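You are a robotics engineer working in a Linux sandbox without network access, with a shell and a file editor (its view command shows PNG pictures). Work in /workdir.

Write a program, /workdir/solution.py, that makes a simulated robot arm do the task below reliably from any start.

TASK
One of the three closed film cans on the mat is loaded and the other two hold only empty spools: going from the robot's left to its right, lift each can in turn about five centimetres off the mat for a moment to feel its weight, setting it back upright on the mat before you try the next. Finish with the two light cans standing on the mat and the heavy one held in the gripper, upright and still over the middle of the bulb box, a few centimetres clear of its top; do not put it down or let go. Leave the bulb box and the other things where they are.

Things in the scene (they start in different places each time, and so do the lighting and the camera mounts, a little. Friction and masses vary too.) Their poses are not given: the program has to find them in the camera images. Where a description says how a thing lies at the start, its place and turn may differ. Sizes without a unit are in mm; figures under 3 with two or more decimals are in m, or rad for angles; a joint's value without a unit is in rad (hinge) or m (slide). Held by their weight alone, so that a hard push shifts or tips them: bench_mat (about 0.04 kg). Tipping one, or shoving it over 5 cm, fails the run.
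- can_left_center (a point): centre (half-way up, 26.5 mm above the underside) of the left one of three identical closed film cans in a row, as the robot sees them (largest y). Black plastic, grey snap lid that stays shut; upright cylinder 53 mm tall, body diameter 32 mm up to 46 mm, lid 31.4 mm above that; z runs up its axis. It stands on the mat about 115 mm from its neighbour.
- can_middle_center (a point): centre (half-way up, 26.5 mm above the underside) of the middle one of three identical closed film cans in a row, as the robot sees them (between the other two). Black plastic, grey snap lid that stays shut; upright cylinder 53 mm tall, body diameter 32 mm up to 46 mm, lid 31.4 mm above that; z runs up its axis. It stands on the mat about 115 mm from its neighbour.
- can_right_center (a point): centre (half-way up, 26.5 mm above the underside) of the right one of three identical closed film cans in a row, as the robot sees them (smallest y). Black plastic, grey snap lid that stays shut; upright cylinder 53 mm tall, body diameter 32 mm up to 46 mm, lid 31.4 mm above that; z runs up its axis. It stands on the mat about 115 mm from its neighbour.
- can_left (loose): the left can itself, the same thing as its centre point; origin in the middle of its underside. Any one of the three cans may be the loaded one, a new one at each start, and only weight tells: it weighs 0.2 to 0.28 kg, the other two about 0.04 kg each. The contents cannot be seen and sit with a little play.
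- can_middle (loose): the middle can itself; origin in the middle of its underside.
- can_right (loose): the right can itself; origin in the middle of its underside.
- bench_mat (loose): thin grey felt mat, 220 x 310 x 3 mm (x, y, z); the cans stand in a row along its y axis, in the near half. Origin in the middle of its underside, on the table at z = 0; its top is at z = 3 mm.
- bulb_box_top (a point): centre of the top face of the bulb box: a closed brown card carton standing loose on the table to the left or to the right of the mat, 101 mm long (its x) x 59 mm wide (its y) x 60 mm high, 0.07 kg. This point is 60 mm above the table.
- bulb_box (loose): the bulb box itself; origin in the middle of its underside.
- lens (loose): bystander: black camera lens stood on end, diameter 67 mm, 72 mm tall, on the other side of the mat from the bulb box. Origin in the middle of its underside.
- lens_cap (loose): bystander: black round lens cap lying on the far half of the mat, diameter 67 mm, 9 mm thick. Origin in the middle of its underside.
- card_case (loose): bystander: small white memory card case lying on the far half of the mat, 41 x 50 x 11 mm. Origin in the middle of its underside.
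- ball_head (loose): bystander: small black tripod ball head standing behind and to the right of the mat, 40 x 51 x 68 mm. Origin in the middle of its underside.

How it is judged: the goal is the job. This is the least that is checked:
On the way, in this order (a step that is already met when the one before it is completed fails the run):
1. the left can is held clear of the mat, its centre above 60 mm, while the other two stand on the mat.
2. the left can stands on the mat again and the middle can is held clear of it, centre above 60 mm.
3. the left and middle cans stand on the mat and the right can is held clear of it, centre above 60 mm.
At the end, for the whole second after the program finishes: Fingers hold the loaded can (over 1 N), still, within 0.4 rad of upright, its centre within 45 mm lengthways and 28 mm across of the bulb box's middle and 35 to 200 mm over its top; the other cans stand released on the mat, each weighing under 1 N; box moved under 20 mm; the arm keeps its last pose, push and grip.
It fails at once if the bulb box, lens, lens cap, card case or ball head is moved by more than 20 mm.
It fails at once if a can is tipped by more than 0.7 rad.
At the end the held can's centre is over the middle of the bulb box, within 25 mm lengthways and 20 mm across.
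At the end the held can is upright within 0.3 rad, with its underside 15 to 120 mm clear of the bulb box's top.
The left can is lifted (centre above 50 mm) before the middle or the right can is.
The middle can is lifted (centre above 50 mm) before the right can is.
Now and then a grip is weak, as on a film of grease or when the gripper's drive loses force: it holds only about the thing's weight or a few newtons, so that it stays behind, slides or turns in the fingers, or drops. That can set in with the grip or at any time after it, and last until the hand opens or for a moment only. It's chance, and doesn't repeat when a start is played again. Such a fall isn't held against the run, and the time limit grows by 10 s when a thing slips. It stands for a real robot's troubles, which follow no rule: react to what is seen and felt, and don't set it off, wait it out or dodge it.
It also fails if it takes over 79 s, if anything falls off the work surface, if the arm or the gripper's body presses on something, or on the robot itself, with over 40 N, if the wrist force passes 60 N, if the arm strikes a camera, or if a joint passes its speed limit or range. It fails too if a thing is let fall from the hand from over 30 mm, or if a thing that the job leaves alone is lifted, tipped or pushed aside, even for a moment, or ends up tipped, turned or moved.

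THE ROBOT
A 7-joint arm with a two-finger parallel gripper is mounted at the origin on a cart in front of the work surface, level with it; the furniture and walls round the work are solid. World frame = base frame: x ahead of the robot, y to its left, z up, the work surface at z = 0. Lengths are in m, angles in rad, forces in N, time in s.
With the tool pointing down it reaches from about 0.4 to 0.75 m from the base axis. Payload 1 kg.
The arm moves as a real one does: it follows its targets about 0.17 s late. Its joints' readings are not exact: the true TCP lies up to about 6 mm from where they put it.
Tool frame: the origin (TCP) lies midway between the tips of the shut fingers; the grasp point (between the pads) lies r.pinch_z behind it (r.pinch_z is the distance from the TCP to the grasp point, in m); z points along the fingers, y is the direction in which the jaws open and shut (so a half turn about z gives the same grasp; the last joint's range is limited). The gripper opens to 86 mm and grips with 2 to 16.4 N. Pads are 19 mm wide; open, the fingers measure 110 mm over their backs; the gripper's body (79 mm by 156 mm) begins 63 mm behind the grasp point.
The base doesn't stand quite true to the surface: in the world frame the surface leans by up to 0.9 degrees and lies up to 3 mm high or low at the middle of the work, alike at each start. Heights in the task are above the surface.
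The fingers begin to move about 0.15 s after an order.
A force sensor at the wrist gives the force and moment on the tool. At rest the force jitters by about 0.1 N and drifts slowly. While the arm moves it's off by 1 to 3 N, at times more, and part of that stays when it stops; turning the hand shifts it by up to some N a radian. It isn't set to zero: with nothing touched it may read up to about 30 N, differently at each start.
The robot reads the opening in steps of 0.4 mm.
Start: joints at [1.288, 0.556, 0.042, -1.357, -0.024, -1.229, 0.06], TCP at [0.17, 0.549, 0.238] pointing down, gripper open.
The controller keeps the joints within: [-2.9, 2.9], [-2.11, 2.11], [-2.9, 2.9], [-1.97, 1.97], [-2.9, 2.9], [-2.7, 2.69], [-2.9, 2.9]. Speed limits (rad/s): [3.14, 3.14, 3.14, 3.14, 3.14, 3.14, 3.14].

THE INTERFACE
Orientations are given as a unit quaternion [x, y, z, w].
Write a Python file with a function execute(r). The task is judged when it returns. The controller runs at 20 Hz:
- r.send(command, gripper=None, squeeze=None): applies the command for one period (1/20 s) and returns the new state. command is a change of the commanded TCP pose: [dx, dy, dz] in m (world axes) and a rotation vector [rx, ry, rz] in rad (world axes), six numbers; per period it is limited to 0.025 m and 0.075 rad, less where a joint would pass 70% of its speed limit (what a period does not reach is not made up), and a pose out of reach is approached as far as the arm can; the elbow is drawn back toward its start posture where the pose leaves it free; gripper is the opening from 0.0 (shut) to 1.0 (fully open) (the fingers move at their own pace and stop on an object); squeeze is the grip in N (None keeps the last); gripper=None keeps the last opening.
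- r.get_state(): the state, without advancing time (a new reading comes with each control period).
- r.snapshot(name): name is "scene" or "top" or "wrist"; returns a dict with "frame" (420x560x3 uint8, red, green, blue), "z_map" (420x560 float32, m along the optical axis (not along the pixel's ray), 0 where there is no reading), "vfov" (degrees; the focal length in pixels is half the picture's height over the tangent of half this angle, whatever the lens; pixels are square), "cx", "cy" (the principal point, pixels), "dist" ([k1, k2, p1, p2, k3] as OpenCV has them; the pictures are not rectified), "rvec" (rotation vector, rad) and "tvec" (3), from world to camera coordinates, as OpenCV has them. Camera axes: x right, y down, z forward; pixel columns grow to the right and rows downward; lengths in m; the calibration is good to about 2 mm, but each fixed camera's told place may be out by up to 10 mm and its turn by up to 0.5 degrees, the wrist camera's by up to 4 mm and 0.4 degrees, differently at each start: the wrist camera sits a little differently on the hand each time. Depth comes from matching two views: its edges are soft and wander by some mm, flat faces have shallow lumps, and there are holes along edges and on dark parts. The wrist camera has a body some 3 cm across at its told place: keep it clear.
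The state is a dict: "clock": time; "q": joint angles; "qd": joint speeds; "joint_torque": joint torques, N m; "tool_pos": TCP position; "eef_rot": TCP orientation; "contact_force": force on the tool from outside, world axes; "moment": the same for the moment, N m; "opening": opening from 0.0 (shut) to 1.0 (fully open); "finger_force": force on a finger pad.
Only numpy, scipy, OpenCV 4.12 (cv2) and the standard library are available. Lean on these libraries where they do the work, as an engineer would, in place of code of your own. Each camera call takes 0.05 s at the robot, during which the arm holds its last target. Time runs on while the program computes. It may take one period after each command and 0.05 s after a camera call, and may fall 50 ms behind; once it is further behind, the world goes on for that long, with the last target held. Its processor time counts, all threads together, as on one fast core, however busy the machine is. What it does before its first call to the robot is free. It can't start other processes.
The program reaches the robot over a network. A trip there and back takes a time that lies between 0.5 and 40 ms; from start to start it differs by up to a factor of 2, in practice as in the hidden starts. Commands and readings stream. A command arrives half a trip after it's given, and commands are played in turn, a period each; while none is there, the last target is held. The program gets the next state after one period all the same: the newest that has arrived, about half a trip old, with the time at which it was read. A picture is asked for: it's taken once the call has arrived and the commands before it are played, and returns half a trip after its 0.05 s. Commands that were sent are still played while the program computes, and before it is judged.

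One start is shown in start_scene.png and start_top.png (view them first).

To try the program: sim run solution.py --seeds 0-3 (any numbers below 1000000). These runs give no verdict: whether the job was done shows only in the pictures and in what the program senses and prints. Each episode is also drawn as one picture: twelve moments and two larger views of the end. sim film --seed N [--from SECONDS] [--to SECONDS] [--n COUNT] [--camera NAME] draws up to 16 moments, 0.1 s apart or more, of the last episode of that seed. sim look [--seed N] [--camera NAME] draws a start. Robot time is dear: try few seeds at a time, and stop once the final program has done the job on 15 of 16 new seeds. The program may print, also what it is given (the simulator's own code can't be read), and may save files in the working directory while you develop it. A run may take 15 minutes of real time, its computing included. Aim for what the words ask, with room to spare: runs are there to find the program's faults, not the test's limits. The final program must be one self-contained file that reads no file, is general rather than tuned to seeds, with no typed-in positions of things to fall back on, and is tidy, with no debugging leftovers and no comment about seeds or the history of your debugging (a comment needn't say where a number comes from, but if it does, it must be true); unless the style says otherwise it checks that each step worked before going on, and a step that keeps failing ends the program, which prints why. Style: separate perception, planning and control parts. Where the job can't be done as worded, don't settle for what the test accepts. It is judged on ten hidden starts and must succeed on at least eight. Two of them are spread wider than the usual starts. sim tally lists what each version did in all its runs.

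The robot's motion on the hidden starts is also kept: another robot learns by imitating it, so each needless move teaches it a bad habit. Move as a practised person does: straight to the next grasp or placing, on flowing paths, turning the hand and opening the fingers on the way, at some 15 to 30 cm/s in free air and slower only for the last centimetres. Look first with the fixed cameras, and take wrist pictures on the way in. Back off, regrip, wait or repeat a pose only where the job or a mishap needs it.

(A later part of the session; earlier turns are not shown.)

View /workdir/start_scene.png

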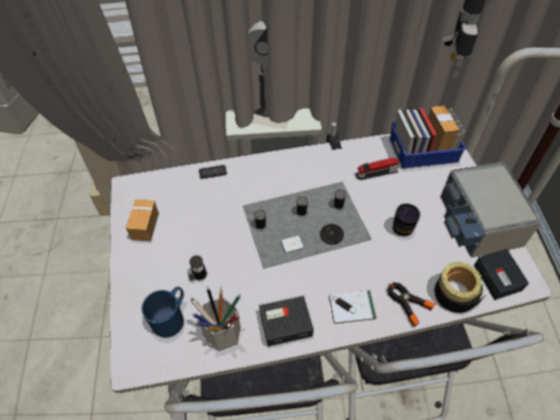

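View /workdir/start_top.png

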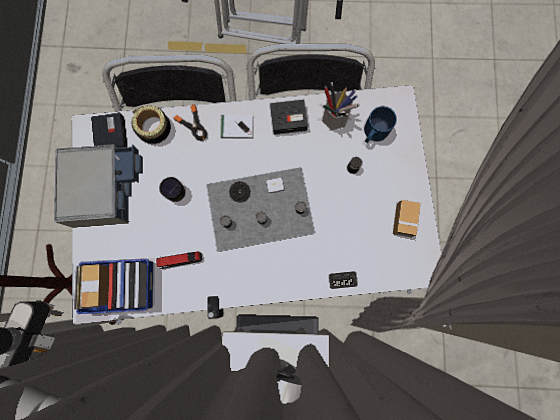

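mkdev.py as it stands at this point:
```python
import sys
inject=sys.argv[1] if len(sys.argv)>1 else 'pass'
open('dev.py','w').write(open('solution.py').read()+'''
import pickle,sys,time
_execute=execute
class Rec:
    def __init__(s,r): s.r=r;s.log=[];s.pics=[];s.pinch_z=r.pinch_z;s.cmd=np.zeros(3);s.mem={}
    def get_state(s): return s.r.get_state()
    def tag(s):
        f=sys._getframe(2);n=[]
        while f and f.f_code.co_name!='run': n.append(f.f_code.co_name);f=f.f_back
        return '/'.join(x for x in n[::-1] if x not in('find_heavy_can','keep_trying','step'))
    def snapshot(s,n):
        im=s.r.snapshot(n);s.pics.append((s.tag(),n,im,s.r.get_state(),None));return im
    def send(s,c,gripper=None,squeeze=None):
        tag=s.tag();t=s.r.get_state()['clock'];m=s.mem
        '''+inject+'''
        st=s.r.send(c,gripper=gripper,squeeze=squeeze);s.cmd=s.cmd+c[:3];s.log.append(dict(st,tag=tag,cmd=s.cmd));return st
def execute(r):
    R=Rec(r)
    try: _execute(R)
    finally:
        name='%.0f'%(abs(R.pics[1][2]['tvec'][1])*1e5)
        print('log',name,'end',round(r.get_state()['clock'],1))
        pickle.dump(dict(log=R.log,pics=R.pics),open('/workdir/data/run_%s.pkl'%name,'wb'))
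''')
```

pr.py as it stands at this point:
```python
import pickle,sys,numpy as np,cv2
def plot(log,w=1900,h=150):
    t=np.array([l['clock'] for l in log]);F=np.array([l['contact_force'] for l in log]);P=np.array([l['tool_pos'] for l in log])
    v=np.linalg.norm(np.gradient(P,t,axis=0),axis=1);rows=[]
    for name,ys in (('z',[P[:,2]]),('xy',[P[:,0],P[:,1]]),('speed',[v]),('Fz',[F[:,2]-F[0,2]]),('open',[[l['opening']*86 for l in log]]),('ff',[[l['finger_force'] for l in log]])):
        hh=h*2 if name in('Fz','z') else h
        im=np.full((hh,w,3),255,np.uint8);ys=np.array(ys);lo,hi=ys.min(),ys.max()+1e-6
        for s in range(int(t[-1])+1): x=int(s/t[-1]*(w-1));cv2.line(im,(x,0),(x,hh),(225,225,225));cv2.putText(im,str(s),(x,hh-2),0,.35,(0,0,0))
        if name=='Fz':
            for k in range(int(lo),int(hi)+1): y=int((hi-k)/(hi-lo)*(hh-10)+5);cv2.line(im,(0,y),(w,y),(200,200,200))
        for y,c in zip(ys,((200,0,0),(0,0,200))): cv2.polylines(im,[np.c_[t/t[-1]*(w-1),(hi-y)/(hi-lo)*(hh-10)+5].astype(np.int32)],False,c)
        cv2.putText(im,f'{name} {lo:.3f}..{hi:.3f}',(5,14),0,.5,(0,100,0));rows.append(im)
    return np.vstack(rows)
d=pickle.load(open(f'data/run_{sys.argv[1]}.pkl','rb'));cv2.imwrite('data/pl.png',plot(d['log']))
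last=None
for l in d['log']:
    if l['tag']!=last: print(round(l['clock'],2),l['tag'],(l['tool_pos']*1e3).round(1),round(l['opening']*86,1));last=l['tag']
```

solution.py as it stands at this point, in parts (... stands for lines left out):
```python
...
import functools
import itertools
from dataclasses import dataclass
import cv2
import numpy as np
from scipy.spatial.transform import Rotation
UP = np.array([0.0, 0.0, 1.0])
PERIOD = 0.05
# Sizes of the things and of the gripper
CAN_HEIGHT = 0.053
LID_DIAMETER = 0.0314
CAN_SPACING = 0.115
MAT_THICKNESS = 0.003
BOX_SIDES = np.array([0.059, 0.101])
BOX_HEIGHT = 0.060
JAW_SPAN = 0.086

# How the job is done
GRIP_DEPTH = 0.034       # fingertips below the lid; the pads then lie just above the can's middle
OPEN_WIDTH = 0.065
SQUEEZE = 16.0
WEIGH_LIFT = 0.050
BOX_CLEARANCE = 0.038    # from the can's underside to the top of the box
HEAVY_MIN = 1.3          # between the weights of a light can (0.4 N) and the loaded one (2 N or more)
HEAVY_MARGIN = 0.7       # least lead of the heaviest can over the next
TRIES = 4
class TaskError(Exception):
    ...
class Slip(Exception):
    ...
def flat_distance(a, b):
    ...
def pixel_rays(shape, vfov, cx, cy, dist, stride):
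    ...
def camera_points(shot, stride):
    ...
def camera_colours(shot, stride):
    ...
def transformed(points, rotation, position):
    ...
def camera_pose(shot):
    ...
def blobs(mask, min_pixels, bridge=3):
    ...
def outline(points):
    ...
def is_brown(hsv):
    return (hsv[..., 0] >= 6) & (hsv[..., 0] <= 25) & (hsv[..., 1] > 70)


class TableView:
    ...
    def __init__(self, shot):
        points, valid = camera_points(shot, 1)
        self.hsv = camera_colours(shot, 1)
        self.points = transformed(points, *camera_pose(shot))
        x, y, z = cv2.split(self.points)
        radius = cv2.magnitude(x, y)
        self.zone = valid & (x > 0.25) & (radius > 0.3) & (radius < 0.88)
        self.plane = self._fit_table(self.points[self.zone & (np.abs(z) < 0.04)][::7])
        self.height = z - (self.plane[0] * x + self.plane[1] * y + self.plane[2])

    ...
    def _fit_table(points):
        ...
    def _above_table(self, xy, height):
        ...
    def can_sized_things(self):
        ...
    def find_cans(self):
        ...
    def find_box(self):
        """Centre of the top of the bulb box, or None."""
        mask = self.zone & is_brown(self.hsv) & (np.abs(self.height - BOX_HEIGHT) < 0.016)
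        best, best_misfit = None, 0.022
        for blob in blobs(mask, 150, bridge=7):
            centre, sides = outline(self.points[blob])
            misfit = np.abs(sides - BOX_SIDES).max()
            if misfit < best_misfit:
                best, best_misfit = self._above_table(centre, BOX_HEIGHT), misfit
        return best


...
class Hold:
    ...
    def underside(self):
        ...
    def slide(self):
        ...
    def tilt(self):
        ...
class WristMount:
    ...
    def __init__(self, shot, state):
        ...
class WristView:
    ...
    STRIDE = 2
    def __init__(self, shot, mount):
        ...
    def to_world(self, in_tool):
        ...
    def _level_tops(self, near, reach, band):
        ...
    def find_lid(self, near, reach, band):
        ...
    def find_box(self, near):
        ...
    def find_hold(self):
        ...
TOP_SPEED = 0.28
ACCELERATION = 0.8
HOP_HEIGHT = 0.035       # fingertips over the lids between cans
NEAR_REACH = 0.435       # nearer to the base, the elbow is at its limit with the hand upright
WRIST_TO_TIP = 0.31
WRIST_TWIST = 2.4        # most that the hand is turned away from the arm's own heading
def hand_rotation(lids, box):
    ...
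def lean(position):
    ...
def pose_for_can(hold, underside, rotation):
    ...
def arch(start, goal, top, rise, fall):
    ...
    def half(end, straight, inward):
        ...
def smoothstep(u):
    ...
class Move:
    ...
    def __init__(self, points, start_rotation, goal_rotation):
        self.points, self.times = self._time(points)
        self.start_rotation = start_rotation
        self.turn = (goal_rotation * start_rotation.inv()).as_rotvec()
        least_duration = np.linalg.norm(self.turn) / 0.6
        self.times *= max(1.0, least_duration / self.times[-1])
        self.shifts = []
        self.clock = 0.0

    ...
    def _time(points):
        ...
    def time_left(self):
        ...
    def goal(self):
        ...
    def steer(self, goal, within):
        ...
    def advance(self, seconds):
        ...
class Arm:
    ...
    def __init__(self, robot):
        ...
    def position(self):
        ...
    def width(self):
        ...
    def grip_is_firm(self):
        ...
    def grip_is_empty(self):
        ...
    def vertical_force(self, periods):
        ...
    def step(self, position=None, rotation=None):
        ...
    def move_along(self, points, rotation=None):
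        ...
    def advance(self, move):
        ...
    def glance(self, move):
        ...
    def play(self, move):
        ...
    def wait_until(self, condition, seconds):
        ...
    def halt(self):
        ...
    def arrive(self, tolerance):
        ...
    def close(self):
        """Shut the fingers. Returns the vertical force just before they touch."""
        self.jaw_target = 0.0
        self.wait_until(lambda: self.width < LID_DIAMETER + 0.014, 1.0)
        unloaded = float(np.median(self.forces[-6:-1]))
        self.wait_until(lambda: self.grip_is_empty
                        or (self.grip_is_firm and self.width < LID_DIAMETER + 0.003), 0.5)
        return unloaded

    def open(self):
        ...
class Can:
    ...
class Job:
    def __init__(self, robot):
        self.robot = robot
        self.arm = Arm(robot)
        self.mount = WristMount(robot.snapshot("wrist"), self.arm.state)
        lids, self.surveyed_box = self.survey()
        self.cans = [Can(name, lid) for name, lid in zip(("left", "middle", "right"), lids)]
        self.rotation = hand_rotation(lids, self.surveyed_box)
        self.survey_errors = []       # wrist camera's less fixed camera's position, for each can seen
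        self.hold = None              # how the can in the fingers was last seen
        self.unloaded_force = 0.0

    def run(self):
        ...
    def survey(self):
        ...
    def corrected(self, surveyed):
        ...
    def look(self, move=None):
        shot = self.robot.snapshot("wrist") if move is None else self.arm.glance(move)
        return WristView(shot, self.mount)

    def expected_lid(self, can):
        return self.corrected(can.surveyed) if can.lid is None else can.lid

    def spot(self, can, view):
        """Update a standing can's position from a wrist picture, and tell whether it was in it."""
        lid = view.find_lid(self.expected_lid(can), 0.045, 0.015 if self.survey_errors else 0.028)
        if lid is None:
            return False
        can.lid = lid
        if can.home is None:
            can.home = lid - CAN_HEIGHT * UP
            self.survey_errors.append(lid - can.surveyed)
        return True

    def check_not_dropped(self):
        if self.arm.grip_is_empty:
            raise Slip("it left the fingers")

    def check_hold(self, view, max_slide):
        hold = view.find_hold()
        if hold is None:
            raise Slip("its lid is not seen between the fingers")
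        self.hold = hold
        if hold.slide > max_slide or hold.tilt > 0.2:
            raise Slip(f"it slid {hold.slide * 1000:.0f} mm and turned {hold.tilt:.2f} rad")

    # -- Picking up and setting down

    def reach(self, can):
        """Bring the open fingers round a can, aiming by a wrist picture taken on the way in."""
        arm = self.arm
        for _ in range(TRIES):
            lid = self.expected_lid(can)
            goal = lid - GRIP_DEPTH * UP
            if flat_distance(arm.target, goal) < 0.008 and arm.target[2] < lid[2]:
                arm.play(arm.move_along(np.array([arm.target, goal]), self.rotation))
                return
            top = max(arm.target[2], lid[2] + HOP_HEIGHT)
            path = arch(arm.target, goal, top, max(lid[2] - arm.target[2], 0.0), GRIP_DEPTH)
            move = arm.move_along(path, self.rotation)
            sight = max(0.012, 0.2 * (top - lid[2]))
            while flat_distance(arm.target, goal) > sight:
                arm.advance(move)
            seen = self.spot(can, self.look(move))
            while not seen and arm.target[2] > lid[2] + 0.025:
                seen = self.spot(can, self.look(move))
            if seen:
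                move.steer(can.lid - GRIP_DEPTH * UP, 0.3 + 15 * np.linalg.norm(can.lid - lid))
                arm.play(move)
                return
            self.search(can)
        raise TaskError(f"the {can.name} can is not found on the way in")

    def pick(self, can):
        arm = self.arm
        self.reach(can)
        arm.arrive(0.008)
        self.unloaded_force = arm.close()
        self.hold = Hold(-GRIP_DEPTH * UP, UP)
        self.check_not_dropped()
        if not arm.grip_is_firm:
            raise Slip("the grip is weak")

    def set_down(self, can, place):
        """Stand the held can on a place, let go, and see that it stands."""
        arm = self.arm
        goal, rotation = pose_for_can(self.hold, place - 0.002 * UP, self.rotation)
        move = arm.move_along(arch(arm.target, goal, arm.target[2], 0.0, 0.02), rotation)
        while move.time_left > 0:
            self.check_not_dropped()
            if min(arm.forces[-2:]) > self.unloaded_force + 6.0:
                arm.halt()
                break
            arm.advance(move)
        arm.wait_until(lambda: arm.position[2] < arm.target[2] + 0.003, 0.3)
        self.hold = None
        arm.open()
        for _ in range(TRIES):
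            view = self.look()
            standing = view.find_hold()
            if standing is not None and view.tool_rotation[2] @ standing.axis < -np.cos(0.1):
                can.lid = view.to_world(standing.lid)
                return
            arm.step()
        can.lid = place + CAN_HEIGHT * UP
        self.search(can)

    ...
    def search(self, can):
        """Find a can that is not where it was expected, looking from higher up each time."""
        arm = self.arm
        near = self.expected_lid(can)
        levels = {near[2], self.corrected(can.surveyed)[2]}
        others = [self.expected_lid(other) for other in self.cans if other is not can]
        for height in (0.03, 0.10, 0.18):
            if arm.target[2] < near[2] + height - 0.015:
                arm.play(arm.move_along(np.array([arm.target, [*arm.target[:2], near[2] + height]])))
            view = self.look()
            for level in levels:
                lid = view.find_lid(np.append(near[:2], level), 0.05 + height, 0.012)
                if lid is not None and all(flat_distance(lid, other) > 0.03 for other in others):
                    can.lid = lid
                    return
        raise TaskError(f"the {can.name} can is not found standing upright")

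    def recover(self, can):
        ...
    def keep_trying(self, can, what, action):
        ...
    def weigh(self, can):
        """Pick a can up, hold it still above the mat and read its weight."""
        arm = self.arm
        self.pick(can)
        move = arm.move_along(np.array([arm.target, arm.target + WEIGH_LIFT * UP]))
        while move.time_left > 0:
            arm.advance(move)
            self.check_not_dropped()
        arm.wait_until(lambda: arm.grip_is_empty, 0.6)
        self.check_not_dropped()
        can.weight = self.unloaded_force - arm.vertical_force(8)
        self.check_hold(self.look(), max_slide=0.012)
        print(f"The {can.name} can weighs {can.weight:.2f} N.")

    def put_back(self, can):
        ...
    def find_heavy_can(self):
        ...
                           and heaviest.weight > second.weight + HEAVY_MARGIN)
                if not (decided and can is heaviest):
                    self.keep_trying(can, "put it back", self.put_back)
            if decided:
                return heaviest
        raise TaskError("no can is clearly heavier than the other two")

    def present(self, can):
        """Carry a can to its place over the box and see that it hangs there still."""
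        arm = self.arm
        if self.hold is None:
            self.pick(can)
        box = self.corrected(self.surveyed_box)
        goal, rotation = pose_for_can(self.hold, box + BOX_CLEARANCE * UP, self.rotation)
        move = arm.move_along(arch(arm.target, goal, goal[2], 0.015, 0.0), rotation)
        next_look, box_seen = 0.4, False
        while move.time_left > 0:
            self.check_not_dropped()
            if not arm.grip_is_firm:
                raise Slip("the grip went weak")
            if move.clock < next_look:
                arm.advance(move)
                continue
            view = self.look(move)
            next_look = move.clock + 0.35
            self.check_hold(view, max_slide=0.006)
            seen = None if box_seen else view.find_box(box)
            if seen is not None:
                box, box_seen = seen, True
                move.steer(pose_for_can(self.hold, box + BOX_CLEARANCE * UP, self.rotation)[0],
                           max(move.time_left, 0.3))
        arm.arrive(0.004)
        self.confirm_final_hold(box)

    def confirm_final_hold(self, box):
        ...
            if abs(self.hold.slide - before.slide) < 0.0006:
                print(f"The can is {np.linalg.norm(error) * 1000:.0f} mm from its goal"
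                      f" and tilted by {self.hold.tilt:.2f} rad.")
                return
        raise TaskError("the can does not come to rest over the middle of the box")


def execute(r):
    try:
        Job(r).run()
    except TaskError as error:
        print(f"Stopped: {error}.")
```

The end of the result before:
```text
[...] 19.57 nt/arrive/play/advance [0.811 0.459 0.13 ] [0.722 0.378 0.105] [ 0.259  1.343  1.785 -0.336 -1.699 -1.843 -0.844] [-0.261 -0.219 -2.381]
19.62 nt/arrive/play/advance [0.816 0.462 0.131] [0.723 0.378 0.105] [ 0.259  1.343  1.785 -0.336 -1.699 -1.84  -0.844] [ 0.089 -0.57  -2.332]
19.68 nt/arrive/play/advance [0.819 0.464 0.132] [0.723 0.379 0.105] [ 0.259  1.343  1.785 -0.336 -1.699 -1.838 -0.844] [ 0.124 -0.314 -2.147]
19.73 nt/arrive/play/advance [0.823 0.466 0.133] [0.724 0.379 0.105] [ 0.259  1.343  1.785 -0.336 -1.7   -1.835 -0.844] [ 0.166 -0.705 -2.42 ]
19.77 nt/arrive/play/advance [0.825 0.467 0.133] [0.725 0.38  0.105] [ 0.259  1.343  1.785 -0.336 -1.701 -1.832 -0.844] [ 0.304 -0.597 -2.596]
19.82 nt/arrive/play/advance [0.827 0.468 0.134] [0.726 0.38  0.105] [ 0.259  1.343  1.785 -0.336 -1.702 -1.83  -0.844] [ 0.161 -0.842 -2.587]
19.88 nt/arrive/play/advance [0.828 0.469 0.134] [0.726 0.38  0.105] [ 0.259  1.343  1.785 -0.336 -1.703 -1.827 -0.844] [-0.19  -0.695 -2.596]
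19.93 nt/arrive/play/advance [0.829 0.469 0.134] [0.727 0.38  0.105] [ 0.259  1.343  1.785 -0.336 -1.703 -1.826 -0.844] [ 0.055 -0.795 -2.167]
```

```bash
cd /workdir; cat > bx.py <<'E'
import pickle,glob,numpy as np,solution as S,cv2
np.set_printoptions(precision=3,suppress=True,linewidth=200)
def shots():
    for f in sorted(glob.glob('data/cap*')):
        d=pickle.load(open(f,'rb'))
        for n in('top','scene'): yield f,n,d[n]
    for f in sorted(glob.glob('data/run_*')):
        for p in pickle.load(open(f,'rb'))['pics']:
            if p[1]!='wrist': yield f,p[1],p[2]
if __name__=='__main__':
  for f,n,im in shots():
    v=S.TableView(im);print(f,n)
    mask=v.zone&S.is_brown(v.hsv)&(abs(v.height-.06)<.016)
    for b in S.blobs(mask,100,7):
        c,s=S.outline(v.points[b]);pix=np.c_[b[1],b[0]].astype(np.float32)
        print('   ',c,s,len(pix),'fill',round(len(pix)/cv2.contourArea(cv2.convexHull(pix)),2),'rect',round(cv2.contourArea(cv2.convexHull(v.points[b][:,:2]))/s.prod(),2),np.median(v.hsv[b],0),np.median(v.height[b]).round(3),v.height[b].std().round(4))
E
python3 bx.py
```

```text
data/cap_1799216658.379_881.pkl top
Traceback (most recent call last):
  File "/workdir/bx.py", line 16, in <module>
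    print('   ',c,s,len(pix),'fill',round(len(pix)/cv2.contourArea(cv2.convexHull(pix)),2),'rect',round(cv2.contourArea(cv2.convexHull(v.points[b][:,:2]))/s.prod(),2),np.median(v.hsv[b],0),np.median(v.height[b]).round(3),v.height[b].std().round(4))
                                                                                                                        ~~~~~~~~~~~~~~^^^^^^^^^^^^^^^^^^^
cv2.error: OpenCV(4.12.0) /io/opencv/modules/imgproc/src/convhull.cpp:143: error: (-215:Assertion failed) total >= 0 && (depth == CV_32F || depth == CV_32S) in function 'convexHull'
```

```bash
cd /workdir; sed -i 's/v.points\[b\]\[:,:2\]))/v.points[b][:,:2].copy()))/' bx.py; python3 bx.py
```

```text
data/cap_1799216658.379_881.pkl top
    [0.762 0.4  ] [0.036 0.094] 194 fill 0.63 rect 0.73 [ 20.  91. 134.] 0.06 0.0065
    [0.485 0.321] [0.06  0.099] 546 fill 0.9 rect 0.93 [ 15. 124. 205.] 0.058 0.0052
data/cap_1799216658.379_881.pkl scene
    [0.467 0.326] [0.066 0.114] 558 fill 0.88 rect 0.89 [ 15. 136. 185.] 0.057 0.0051
    [0.753 0.41 ] [0.042 0.102] 302 fill 0.68 rect 0.72 [ 19. 108. 151.] 0.063 0.0077
data/cap_1799216658.444_878.pkl top
    [0.748 0.414] [0.046 0.098] 263 fill 0.65 rect 0.75 [ 20.  98. 138.] 0.061 0.0067
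    [0.587 0.365] [0.065 0.101] 546 fill 0.9 rect 0.86 [ 15. 129. 181.] 0.058 0.0052
data/cap_1799216658.444_878.pkl scene
    [0.328 0.511] [0.027 0.082] 120 fill 0.8 rect 0.67 [ 16. 148. 101.] 0.066 0.0055
    [0.597 0.353] [0.064 0.109] 606 fill 0.93 rect 0.88 [ 16. 146. 189.] 0.056 0.0046
    [0.757 0.405] [0.041 0.103] 323 fill 0.82 rect 0.72 [ 18. 127. 149.] 0.062 0.0069
data/cap_1799216658.459_876.pkl top
    [0.766 0.4  ] [0.029 0.097] 188 fill 0.67 rect 0.81 [ 20.   88.  132.5] 0.062 0.0073
    [0.64  0.296] [0.065 0.103] 544 fill 0.89 rect 0.88 [ 15. 120. 189.] 0.057 0.0049
data/cap_1799216658.459_876.pkl scene
    [0.62  0.302] [0.059 0.109] 610 fill 0.88 rect 0.94 [ 15. 120. 185.] 0.058 0.0044
    [0.749 0.412] [0.048 0.106] 366 fill 0.74 rect 0.73 [ 18. 105. 131.] 0.064 0.0072
data/cap_1799216658.978_882.pkl top
    [0.755 0.399] [0.045 0.095] 223 fill 0.58 rect 0.75 [ 19.  86. 137.] 0.057 0.0061
    [0.593 0.303] [0.057 0.101] 498 fill 0.89 rect 0.94 [ 14. 119. 182.] 0.057 0.0047
data/cap_1799216658.978_882.pkl scene
    [0.6   0.307] [0.066 0.106] 575 fill 0.89 rect 0.87 [ 16. 132. 180.] 0.056 0.0042
    [0.757 0.403] [0.043 0.114] 331 fill 0.72 rect 0.72 [ 19. 105. 129.] 0.06 0.007
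data/run_52586.pkl top
    [0.748 0.414] [0.046 0.098] 263 fill 0.65 rect 0.75 [ 20.  98. 138.] 0.061 0.0067
    [0.587 0.365] [0.065 0.101] 546 fill 0.9 rect 0.86 [ 15. 129. 181.] 0.058 0.0052
data/run_53707.pkl top
    [ 0.638 -0.272] [0.054 0.1  ] 453 fill 0.91 rect 0.92 [ 17.  97. 173.] 0.055 0.0044
data/run_54056.pkl top
    [0.757 0.406] [0.039 0.095] 202 fill 0.58 rect 0.72 [ 21.   86.  103.5] 0.058 0.0061
    [0.597 0.272] [0.06  0.098] 492 fill 0.89 rect 0.88 [ 15. 122. 174.] 0.057 0.0049
data/run_54101.pkl top
    [0.759 0.402] [0.039 0.087] 155 fill 0.62 rect 0.71 [ 20.  80. 154.] 0.063 0.0064
    [ 0.464 -0.403] [0.06  0.094] 522 fill 0.9 rect 0.89 [ 15. 109. 182.] 0.058 0.0047
data/run_54413.pkl top
    [0.755 0.399] [0.045 0.095] 223 fill 0.58 rect 0.75 [ 19.  86. 137.] 0.057 0.0061
    [0.593 0.303] [0.057 0.101] 498 fill 0.89 rect 0.94 [ 14. 119. 182.] 0.057 0.0047
data/run_54918.pkl top
    [0.762 0.4  ] [0.036 0.094] 194 fill 0.63 rect 0.73 [ 20.  91. 134.] 0.06 0.0065
    [0.485 0.321] [0.06  0.099] 546 fill 0.9 rect 0.93 [ 15. 124. 205.] 0.058 0.0052
data/run_54948.pkl top
    [0.758 0.404] [0.039 0.088] 172 fill 0.6 rect 0.71 [21.  85.5 86. ] 0.06 0.007
    [0.587 0.321] [0.061 0.106] 515 fill 0.9 rect 0.85 [ 15. 120. 191.] 0.057 0.0049
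data/run_55427.pkl top
    [0.748 0.405] [0.057 0.1  ] 241 fill 0.52 rect 0.74 [ 20.  88. 152.] 0.057 0.0055
    [ 0.532 -0.394] [0.056 0.099] 507 fill 0.88 rect 0.94 [ 15. 121. 177.] 0.057 0.0048
data/run_56061.pkl top
    [0.751 0.414] [0.04  0.096] 224 fill 0.62 rect 0.8 [ 19.  92. 132.] 0.059 0.0065
    [ 0.57  -0.355] [0.064 0.097] 551 fill 0.92 rect 0.9 [ 14. 124. 191.] 0.058 0.0049
data/run_56287.pkl top
    [0.766 0.4  ] [0.029 0.097] 188 fill 0.67 rect 0.81 [ 20.   88.  132.5] 0.062 0.0073
    [0.64  0.296] [0.065 0.103] 544 fill 0.89 rect 0.88 [ 15. 120. 189.] 0.057 0.0049
```

```bash
cd /workdir; python3 - <<'E'
s=open('solution.py').read()
def rep(a,b):
    global s
    assert s.count(a)==1,(a,s.count(a)); s=s.replace(a,b)
rep('(hsv[..., 1] > 70)','(hsv[..., 1] > 55)')
rep('(radius < 0.88)','(radius < 1.0)')
rep('''        """Centre of the top of the bulb box, or None."""
        mask = self.zone & is_brown(self.hsv) & (np.abs(self.height - BOX_HEIGHT) < 0.016)
        best, best_misfit = None, 0.022
        for blob in blobs(mask, 150, bridge=7):
            centre, sides = outline(self.points[blob])
            misfit = np.abs(sides - BOX_SIDES).max()
            if misfit < best_misfit:
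''','''        """Centre of the top of the bulb box (a filled brown rectangle within reach), or None."""
        mask = self.zone & is_brown(self.hsv) & (np.abs(self.height - BOX_HEIGHT) < 0.016)
        best, best_misfit = None, 0.022
        for blob in blobs(mask, 150, bridge=7):
            centre, sides = outline(self.points[blob])
            hull = cv2.convexHull(np.column_stack(blob).astype(np.int32))
            filled = len(blob[0]) > 0.72 * cv2.contourArea(hull)
            misfit = np.abs(sides - BOX_SIDES).max()
            if filled and np.linalg.norm(centre) < FAR_REACH and misfit < best_misfit:
''')
rep('''JAW_SPAN = 0.086
''','''JAW_SPAN = 0.086
FAR_REACH = 0.80         # from the base axis, with the arm stretched and the hand upright
''')
open('solution.py','w').write(s)
E
cat > scan.py <<'E'
import pickle,glob,sys,numpy as np,solution as S
from bx import shots
np.set_printoptions(precision=3,suppress=True,linewidth=220)
if len(sys.argv)==1:
  for f,n,im in shots():
    v=S.TableView(im);c=v.find_cans();print(f,n,v.find_box(),None if c is None else np.array(c)[:,:2].ravel())
for f in sorted(glob.glob('data/run_*')) if len(sys.argv)==1 else [f'data/run_{a}.pkl' for a in sys.argv[1:]]:
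    d=pickle.load(open(f,'rb'));L=d['log'];m=S.WristMount(d['pics'][0][2],d['pics'][0][3])
    print(f,'weak:',[(round(l['clock'],2),round(l['finger_force'],1)) for a,l in zip(L,L[1:]) if 28<l['opening']*86<32.6 and a['opening']*86<32.6 and l['finger_force']<14 and 'open' not in l['tag']])
    o=[]
    for tag,n,im,s,_ in d['pics'][2:]:
        if n!='wrist' or 'reach' in tag: continue
        w=S.WristView(im,m);h=w.find_hold()
        b=w.find_box(L[-1]['tool_pos']-[0,0,.057]) if 'present' in tag else None
        o.append(f"{s['clock']:.1f}{tag[0]}:"+('-' if h is None else f'{h.slide*1e3:.1f}/{h.tilt:.2f}')+('' if b is None else f'B{((b-L[-1]["tool_pos"])*1e3)[:2].round()}'))
    print('   ',' '.join(o))
E
python3 scan.py
```

```text
data/cap_1799216658.379_881.pkl top [0.485 0.319 0.069] [ 0.55   0.039  0.477 -0.055  0.41  -0.153]
data/cap_1799216658.379_881.pkl scene [0.466 0.328 0.054] [ 0.538  0.045  0.46  -0.049  0.4   -0.137]
data/cap_1799216658.444_878.pkl top [0.586 0.365 0.058] [ 0.517  0.09   0.492 -0.026  0.451 -0.122]
data/cap_1799216658.444_878.pkl scene [0.596 0.353 0.058] [ 0.528  0.086  0.501 -0.04   0.463 -0.13 ]
data/cap_1799216658.459_876.pkl top [0.64  0.296 0.055] [ 0.554  0.187  0.502  0.078  0.476 -0.048]
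data/cap_1799216658.459_876.pkl scene [0.621 0.302 0.064] [ 0.533  0.197  0.491  0.087  0.457 -0.044]
data/cap_1799216658.978_882.pkl top [0.593 0.303 0.067] [ 0.476  0.068  0.501 -0.057  0.499 -0.159]
data/cap_1799216658.978_882.pkl scene [0.6   0.307 0.062] [ 0.477  0.071  0.513 -0.051  0.51  -0.151]
data/run_52586.pkl top [0.586 0.365 0.058] [ 0.517  0.09   0.492 -0.026  0.451 -0.122]
data/run_53707.pkl top [ 0.639 -0.27   0.072] [ 0.513  0.085  0.49  -0.036  0.47  -0.129]
data/run_54056.pkl top [0.597 0.272 0.054] [ 0.54   0.099  0.495 -0.015  0.421 -0.111]
data/run_54101.pkl top [ 0.464 -0.402  0.068] [ 0.574  0.069  0.573 -0.048  0.527 -0.167]
data/run_54413.pkl top [0.593 0.303 0.067] [ 0.476  0.068  0.501 -0.057  0.499 -0.159]
data/run_54918.pkl top [0.485 0.319 0.069] [ 0.55   0.039  0.477 -0.055  0.41  -0.153]
data/run_54948.pkl top [0.586 0.323 0.056] [ 0.588  0.124  0.609  0.023  0.593 -0.109]
data/run_55427.pkl top [ 0.531 -0.395  0.06 ] [ 0.409  0.012  0.408 -0.106  0.371 -0.228]
data/run_56061.pkl top [ 0.57  -0.355  0.062] [ 0.405  0.171  0.454  0.068  0.518 -0.022]
data/run_56287.pkl top [0.64  0.296 0.055] [ 0.554  0.187  0.502  0.078  0.476 -0.048]
data/run_52586.pkl weak: []
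    5.0w:1.5/0.02 6.1p:2.4/0.03 9.3w:1.1/0.03 10.5p:1.2/0.02 13.6w:1.0/0.03 14.8p:1.1/0.02 17.6p:1.2/0.03 18.0p:1.2/0.01 18.5p:1.3/0.01B[ 0. -1.] 19.0p:1.3/0.02B[-0.  0.] 19.4p:1.3/0.01B[-0.  0.]
data/run_53707.pkl weak: []
    5.0w:0.9/0.01 6.1p:-0.1/0.02 9.3w:1.0/0.01 10.5p:-0.7/0.01 13.7w:0.8/0.02 14.8p:-0.9/0.00 17.7p:0.7/0.03 18.2p:0.7/0.02 18.6p:0.7/0.01 19.1p:0.8/0.01 19.5p:0.8/0.01B[-1.  5.] 19.9p:0.8/0.01B[-1.  5.] 20.3p:0.8/0.02B[-1.  5.]
data/run_54056.pkl weak: []
    5.0w:0.2/0.00 6.1p:-2.4/0.03 9.4w:0.6/0.01 10.6p:-1.3/0.02 13.8w:0.4/0.04 14.4p:0.5/0.02 14.8p:0.4/0.02 15.3p:0.5/0.01 15.8p:0.5/0.02B[ 1. -2.] 16.2p:0.5/0.01B[ 1. -2.] 16.6p:0.5/0.01B[ 1. -2.]
data/run_54101.pkl weak: []
    5.2w:1.1/0.01 6.3p:-0.3/0.04 9.5w:0.7/0.04 10.6p:-0.4/0.02 13.9w:0.4/0.02 15.0p:-2.2/0.04 17.6p:1.0/0.02 18.0p:1.0/0.04 18.5p:1.1/0.02 19.0p:1.1/0.03B[-0.  2.] 19.4p:1.1/0.03B[0. 1.] 19.8p:1.0/0.02B[1. 1.]
data/run_54413.pkl weak: [(8.29, 12.0), (8.34, 3.0)]
    5.0w:1.3/0.01 6.2p:1.3/0.02 9.4w:3.5/0.01 10.5p:3.9/0.01 13.7w:1.1/0.01 14.9p:1.1/0.01 17.3p:1.0/0.03 17.8p:1.1/0.01 18.2p:1.1/0.01 18.7p:1.1/0.02B[-1.  4.] 19.2p:1.1/0.01B[-2.  7.] 19.6p:1.1/0.01B[-2.  6.]
data/run_54918.pkl weak: []
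    5.2w:1.4/0.02 6.3p:1.7/0.01 9.6w:0.5/0.04 10.8p:0.0/0.02 14.0w:0.7/0.02 14.6p:0.7/0.03 15.0p:0.8/0.02 15.5p:0.7/0.03 16.0p:0.8/0.02 16.4p:0.7/0.03B[-0.  0.] 16.8p:0.8/0.02B[-0.  1.] 17.2p:0.8/0.02B[0. 1.]
data/run_54948.pkl weak: []
    5.0w:1.5/0.04 6.2p:1.7/0.02 9.3w:1.1/0.01 10.4p:-0.1/0.01 13.7w:1.1/0.01 14.8p:-0.2/0.02 17.7p:1.1/0.01 18.2p:1.1/0.03 18.6p:1.1/0.02B[-1.  2.] 19.0p:1.2/0.01B[-1.  2.] 19.4p:1.1/0.03B[-1.  2.]
data/run_55427.pkl weak: []
    5.1w:0.3/0.05 6.2p:-1.7/0.07 9.5w:0.7/0.02 10.6p:-1.0/0.02 13.9w:0.4/0.03 14.5p:0.4/0.02 14.9p:0.5/0.03 15.4p:0.4/0.02 15.9p:0.5/0.02 16.3p:0.6/0.01 16.8p:0.6/0.02 17.3p:0.6/0.03
data/run_56061.pkl weak: []
    4.5w:1.8/0.02 5.7p:1.7/0.02 8.8w:1.5/0.02 10.0p:0.3/0.03 13.2w:1.3/0.01 14.3p:0.4/0.01 17.2p:1.2/0.01 17.7p:1.2/0.02 18.2p:1.3/0.01 18.6p:1.3/0.01 19.1p:1.3/0.02 19.6p:1.3/0.02B[-1.  2.] 20.1p:1.4/0.01B[-2.  2.] 20.5p:1.3/0.03B[-2.  2.]
data/run_56287.pkl weak: []
    4.8w:0.7/0.02 5.9p:1.0/0.02 9.1w:0.6/0.02 10.3p:0.4/0.01 13.6w:0.7/0.02 14.7p:0.5/0.02 17.6p:1.0/0.02 18.1p:1.0/0.03B[-1.  1.] 18.6p:1.0/0.03B[-1.  2.] 19.0p:1.1/0.02B[-1.  1.]
```

```bash
cd /workdir; python3 - <<'E'
s=open('solution.py').read()
def rep(a,b,n=1):
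    global s
    assert s.count(a)==n,(a,s.count(a)); s=s.replace(a,b)
rep('place - 0.002 * UP','place - 0.0015 * UP')
rep('np.linalg.norm(self.turn) / 0.6','np.linalg.norm(self.turn) / 0.5')
rep('''TRIES = 4
''','''WEIGH_SLIDE = 0.012      # most that a can may have slid in the fingers while it is weighed
CARRY_SLIDE = 0.006      # and while it is carried
TRIES = 4
''')
rep('''        self.wait_until(lambda: self.grip_is_empty
                        or (self.grip_is_firm and self.width < LID_DIAMETER + 0.003), 0.5)
''','''        self.wait_until(lambda: self.width < LID_DIAMETER + 0.003, 0.5)
        self.wait_until(lambda: self.grip_is_firm, 0.15)
''')
rep('''        self.hold = None              # how''','''        self.seen_box = None          # centre of the box's top as the wrist camera last saw it
        self.hold = None              # how''')
rep('''    def spot(self, can, view):
        """Update a standing can's position from a wrist picture, and tell whether it was in it."""
        lid = view.find_lid(self.expected_lid(can), 0.045, 0.015 if self.survey_errors else 0.028)
''','''    @property
    def box(self):
        return self.corrected(self.surveyed_box) if self.seen_box is None else self.seen_box

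    @property
    def height_doubt(self):
        return 0.012 if self.survey_errors else 0.028

    def spot_box(self, view):
        """Update the box's position from a wrist picture, and tell whether it was in it."""
        top = view.find_box(self.box)
        if top is not None:
            self.seen_box = top
        return top is not None

    def spot_can(self, can, view):
        """Update a standing can's position from a wrist picture, and tell whether it was in it."""
        lid = view.find_lid(self.expected_lid(can), 0.045, self.height_doubt)
''')
rep('self.spot(can,','self.spot_can(can,',2)
rep('0.05 + height, 0.012)','0.05 + height, self.height_doubt)')
rep('''    def check_hold(self, view, max_slide):
        hold = view.find_hold()
        if hold is None:
            raise Slip("its lid is not seen between the fingers")
        self.hold = hold
        if hold.slide > max_slide or hold.tilt > 0.2:
            raise Slip(f"it slid {hold.slide * 1000:.0f} mm and turned {hold.tilt:.2f} rad")
''','''    def check_grip(self):
        self.check_not_dropped()
        if not self.arm.grip_is_firm:
            raise Slip("the grip is weak")

    def check_hold(self, max_slide, view=None):
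        """Check how the can sits in the fingers, by a new picture or else as it was last seen."""
        hold = self.hold if view is None else view.find_hold()
        if hold is None:
            raise Slip("its lid is not seen between the fingers")
        self.hold = hold
        if hold.slide > max_slide or hold.tilt > 0.2:
            raise Slip(f"it slid {hold.slide * 1000:.0f} mm and turned {hold.tilt:.2f} rad")
''')
rep('''        self.check_not_dropped()
        if not arm.grip_is_firm:
            raise Slip("the grip is weak")

    def set_down''','''        self.check_grip()

    def set_down''')
rep('''        arm = self.arm
        box = self.corrected(self.surveyed_box)
        if not arm.grip_is_empty:''','''        arm, box = self.arm, self.box
        if not arm.grip_is_empty:''')
rep('self.check_hold(self.look(), max_slide=0.012)','self.check_hold(WEIGH_SLIDE, self.look())')
a=s.index('    def present(self, can):');b=s.index('def execute(r):')
s=s[:a]+'''    def pose_over_box(self):
        return pose_for_can(self.hold, self.box + BOX_CLEARANCE * UP, self.rotation)

    def present(self, can):
        """Carry a can to its place over the box, watching it on the way."""
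        arm = self.arm
        if self.hold is None:
            self.pick(can)
        self.check_hold(CARRY_SLIDE)
        goal, rotation = self.pose_over_box()
        move = arm.move_along(arch(arm.target, goal, goal[2], 0.015, 0.0), rotation)
        next_look = 0.4
        while move.time_left > 0:
            self.check_grip()
            if move.clock < next_look:
                arm.advance(move)
                continue
            view = self.look(move)
            next_look = move.clock + 0.35
            self.check_hold(CARRY_SLIDE, view)
            if self.seen_box is None and self.spot_box(view):
                move.steer(self.pose_over_box()[0], max(move.time_left, 0.3))
        self.centre_over_box()
        self.check_still()

    def centre_over_box(self):
        """See that the can is over the middle of the box, and bring it there if it is not."""
        arm = self.arm
        for _ in range(TRIES):
            arm.arrive(0.004)
            view = self.look()
            self.check_hold(CARRY_SLIDE, view)
            self.spot_box(view)
            error = self.box + BOX_CLEARANCE * UP - view.to_world(self.hold.underside)
            if np.linalg.norm(error) > 0.009:
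                arm.play(arm.move_along(np.array([arm.target, arm.target + error])))
            elif self.seen_box is not None:
                print(f"The can is {np.linalg.norm(error) * 1000:.0f} mm from its place over the box"
                      f" and tilted by {self.hold.tilt:.2f} rad.")
                return
        raise TaskError("the wrist camera does not show the middle of the box under the can")

    def check_still(self):
        slide = self.hold.slide
        self.arm.wait_until(lambda: not self.arm.grip_is_firm, 0.35)
        self.check_grip()
        self.check_hold(CARRY_SLIDE, self.look())
        if self.hold.slide > slide + 0.0008:
            raise Slip("it creeps down in the fingers")


'''+s[b:]
open('solution.py','w').write(s)
E
cat > inj1.txt <<'E'
t0=m.setdefault(tag,t)
        if gripper>0.5:
            for k in 'ADE':
                if m.get(k)==1: m[k]=2
        if tag=='weigh/wait_until' and 'D' not in m and t>t0+.2: m['D']=1
        if m.get('D')==1: squeeze=2.
        if tag=='put_back/set_down/advance': m['pb']=1
        if tag=='weigh/advance' and 'pb' in m and 'A' not in m: m['A']=1;m['tA']=t
        if m.get('A')==1 and t<m['tA']+.5: gripper=.39
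        if tag=='present/advance' and 'E' not in m and t>t0+1.1: m['E']=1
        if m.get('E')==1: squeeze=7.
E
python3 mkdev.py "$(cat inj1.txt)"; sim run dev.py --seeds 1-1;  python3 scan.py 52586; python3 pr.py 52586
```

```text
seed 1: ran (25.77 s)
  peaks (forces smoothed over 0.04 s; joint_speed as a share of its limit): {'wrist_N': 4.17, 'joint_speed': 0.2}
  printed:
    The left can weighs 2.49 N.
    The middle can slipped: it left the fingers.
    The middle can weighs 0.59 N.
    The right can weighs 0.53 N.
    The left can slipped: the grip is weak.
    The can is 2 mm from its place over the box and tilted by 0.04 rad.
    Holding the left can over the bulb box.
    log 52586 end 24.5
seed 1 drawn, picture: /workdir/pics/film_18_1.png
1 run
data/run_52586.pkl weak: [(4.64, 2.0), (4.69, 2.0), (4.74, 2.0), (4.79, 2.0), (4.84, 2.0), (4.89, 2.0), (4.94, 2.0), (5.06, 2.0), (5.11, 2.0), (5.16, 2.0), (5.21, 2.0), (5.26, 2.0), (5.31, 2.0), (5.36, 2.0), (5.41, 2.0), (5.46, 2.0), (5.51, 2.0), (5.56, 2.0), (5.61, 2.0), (5.66, 2.0), (5.71, 2.0), (5.76, 2.0), (8.23, 0.1), (9.13, 0.0), (21.11, 7.0), (21.16, 7.0), (21.21, 7.0), (21.26, 7.0), (21.31, 7.0), (21.36, 7.0), (21.41, 7.0), (21.46, 7.0), (21.51, 7.0), (21.56, 7.0), (21.61, 7.0), (21.66, 7.0), (21.71, 7.0), (21.76, 7.0), (21.81, 7.0), (21.86, 7.0), (21.91, 7.0), (21.96, 7.0), (22.01, 7.0), (22.06, 7.0), (22.11, 7.0), (22.16, 7.0), (22.21, 7.0)]
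    5.0w:1.7/0.02 6.1p:2.2/0.01 9.8r:- 12.3w:1.1/0.02 13.4p:0.7/0.02 16.6w:1.0/0.01 17.7p:0.6/0.01 20.5p:1.1/0.02 21.0p:1.2/0.01 22.6r:4.4/0.01 23.7p:-0.3/0.04B[-1.  2.] 24.1p:-0.2/0.03B[-1.  2.] 24.5p:-0.2/0.01B[-1.  2.]
0.17 weigh/pick/reach/advance [168.6 549.8 238.3] 85.9
2.38 weigh/pick/reach/look/glance [484.9 130.3 184.5] 65.0
2.49 weigh/pick/reach/play/advance [499.4 112.2 160.6] 65.0
3.29 weigh/pick/arrive/wait_until [524.6  78.8  28.8] 65.0
3.34 weigh/pick/close/wait_until [524.3  78.9  26.8] 65.0
3.74 weigh/advance [523.3  79.5  23.9] 31.4
4.39 weigh/wait_until [523.   79.4  68.9] 31.4
5.06 put_back/set_down/advance [523.7  79.   73.5] 31.4
5.71 put_back/set_down/wait_until [523.2  78.8  27.8] 31.4
5.81 put_back/set_down/open/wait_until [523.2  78.8  25.1] 31.4
6.17 weigh/pick/reach/advance [523.6  79.1  24.5] 63.2
7.02 weigh/pick/reach/look/glance [508.7   0.6  89.3] 65.0
7.13 weigh/pick/reach/play/advance [504.1 -22.9  83.4] 65.0
7.68 weigh/pick/close/wait_until [496.9 -41.9  26.7] 65.0
8.08 weigh/advance [496.7 -41.4  23.2] 31.4
8.73 weigh/wait_until [496.1 -41.3  68.3] 30.7
8.83 recover/halt [496.2 -41.1  71.1] 15.2
8.93 recover/wait_until [496.6 -41.2  71.3] 2.2
9.38 recover/search/play/advance [497.3 -41.2  71.8] 63.9
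9.85 weigh/pick/reach/look/glance [497.3 -41.5  84.8] 65.0
9.96 weigh/pick/reach/play/advance [497.3 -41.5  85.1] 65.0
10.61 weigh/pick/close/wait_until [494.1 -41.8  27. ] 65.0
11.01 weigh/advance [493.7 -41.9  23.3] 31.4
11.66 weigh/wait_until [493.  -41.4  68.4] 31.4
12.32 put_back/set_down/advance [493.3 -41.5  72.7] 31.4
12.97 put_back/set_down/wait_until [495.8 -39.8  26.8] 31.4
13.07 put_back/set_down/open/wait_until [495.8 -39.5  23.9] 31.4
13.43 weigh/pick/reach/advance [496.  -40.1  22.7] 63.5
14.23 weigh/pick/reach/look/glance [ 472.5 -100.4   87.6] 65.0
14.35 weigh/pick/reach/play/advance [ 464.5 -122.4   82.4] 65.0
14.9 weigh/pick/close/wait_until [ 462.4 -136.6   25.9] 65.0
15.3 weigh/advance [ 462.8 -136.4   23. ] 31.4
15.95 weigh/wait_until [ 462.2 -136.1   68.2] 31.4
16.61 put_back/set_down/advance [ 462.4 -136.3   72.5] 31.4
17.26 put_back/set_down/wait_until [ 463.  -135.2   26.5] 31.4
17.36 put_back/set_down/open/wait_until [ 462.8 -135.5   23.7] 31.4
17.72 present/pick/reach/advance [ 463.  -135.6   22.3] 63.2
18.97 present/pick/reach/look/glance [514.3  43.8  89.7] 65.0
19.08 present/pick/reach/play/advance [518.3  64.3  78.7] 65.0
19.58 present/pick/close/wait_until [524.6  76.3  27.2] 65.0
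19.98 present/advance [523.9  77.   23.5] 31.4
20.43 present/look/glance [521.3  82.4  63.4] 31.4
20.55 present/advance [527.2  98.8  86.6] 31.4
20.9 present/look/glance [548.9 178.1 120. ] 31.4
21.01 present/advance [556.5 208.  120.5] 31.4
21.16 recover/set_down/advance [565.6 244.1 120.9] 31.4
22.11 recover/set_down/wait_until [593.4 350.9  86.5] 31.4
22.26 recover/set_down/open/wait_until [594.4 352.3  84.5] 31.4
22.62 present/pick/reach/play/advance [593.  353.5  83.4] 63.5
22.77 present/pick/close/wait_until [592.7 353.9  81.6] 65.0
23.18 present/advance [595.3 353.7  79.8] 31.4
23.62 present/look/glance [594.9 352.5 108.2] 31.4
23.74 present/advance [593.8 351.9 115.7] 31.4
24.11 present/check_still/wait_until [596.8 346.1 120.3] 31.4
```

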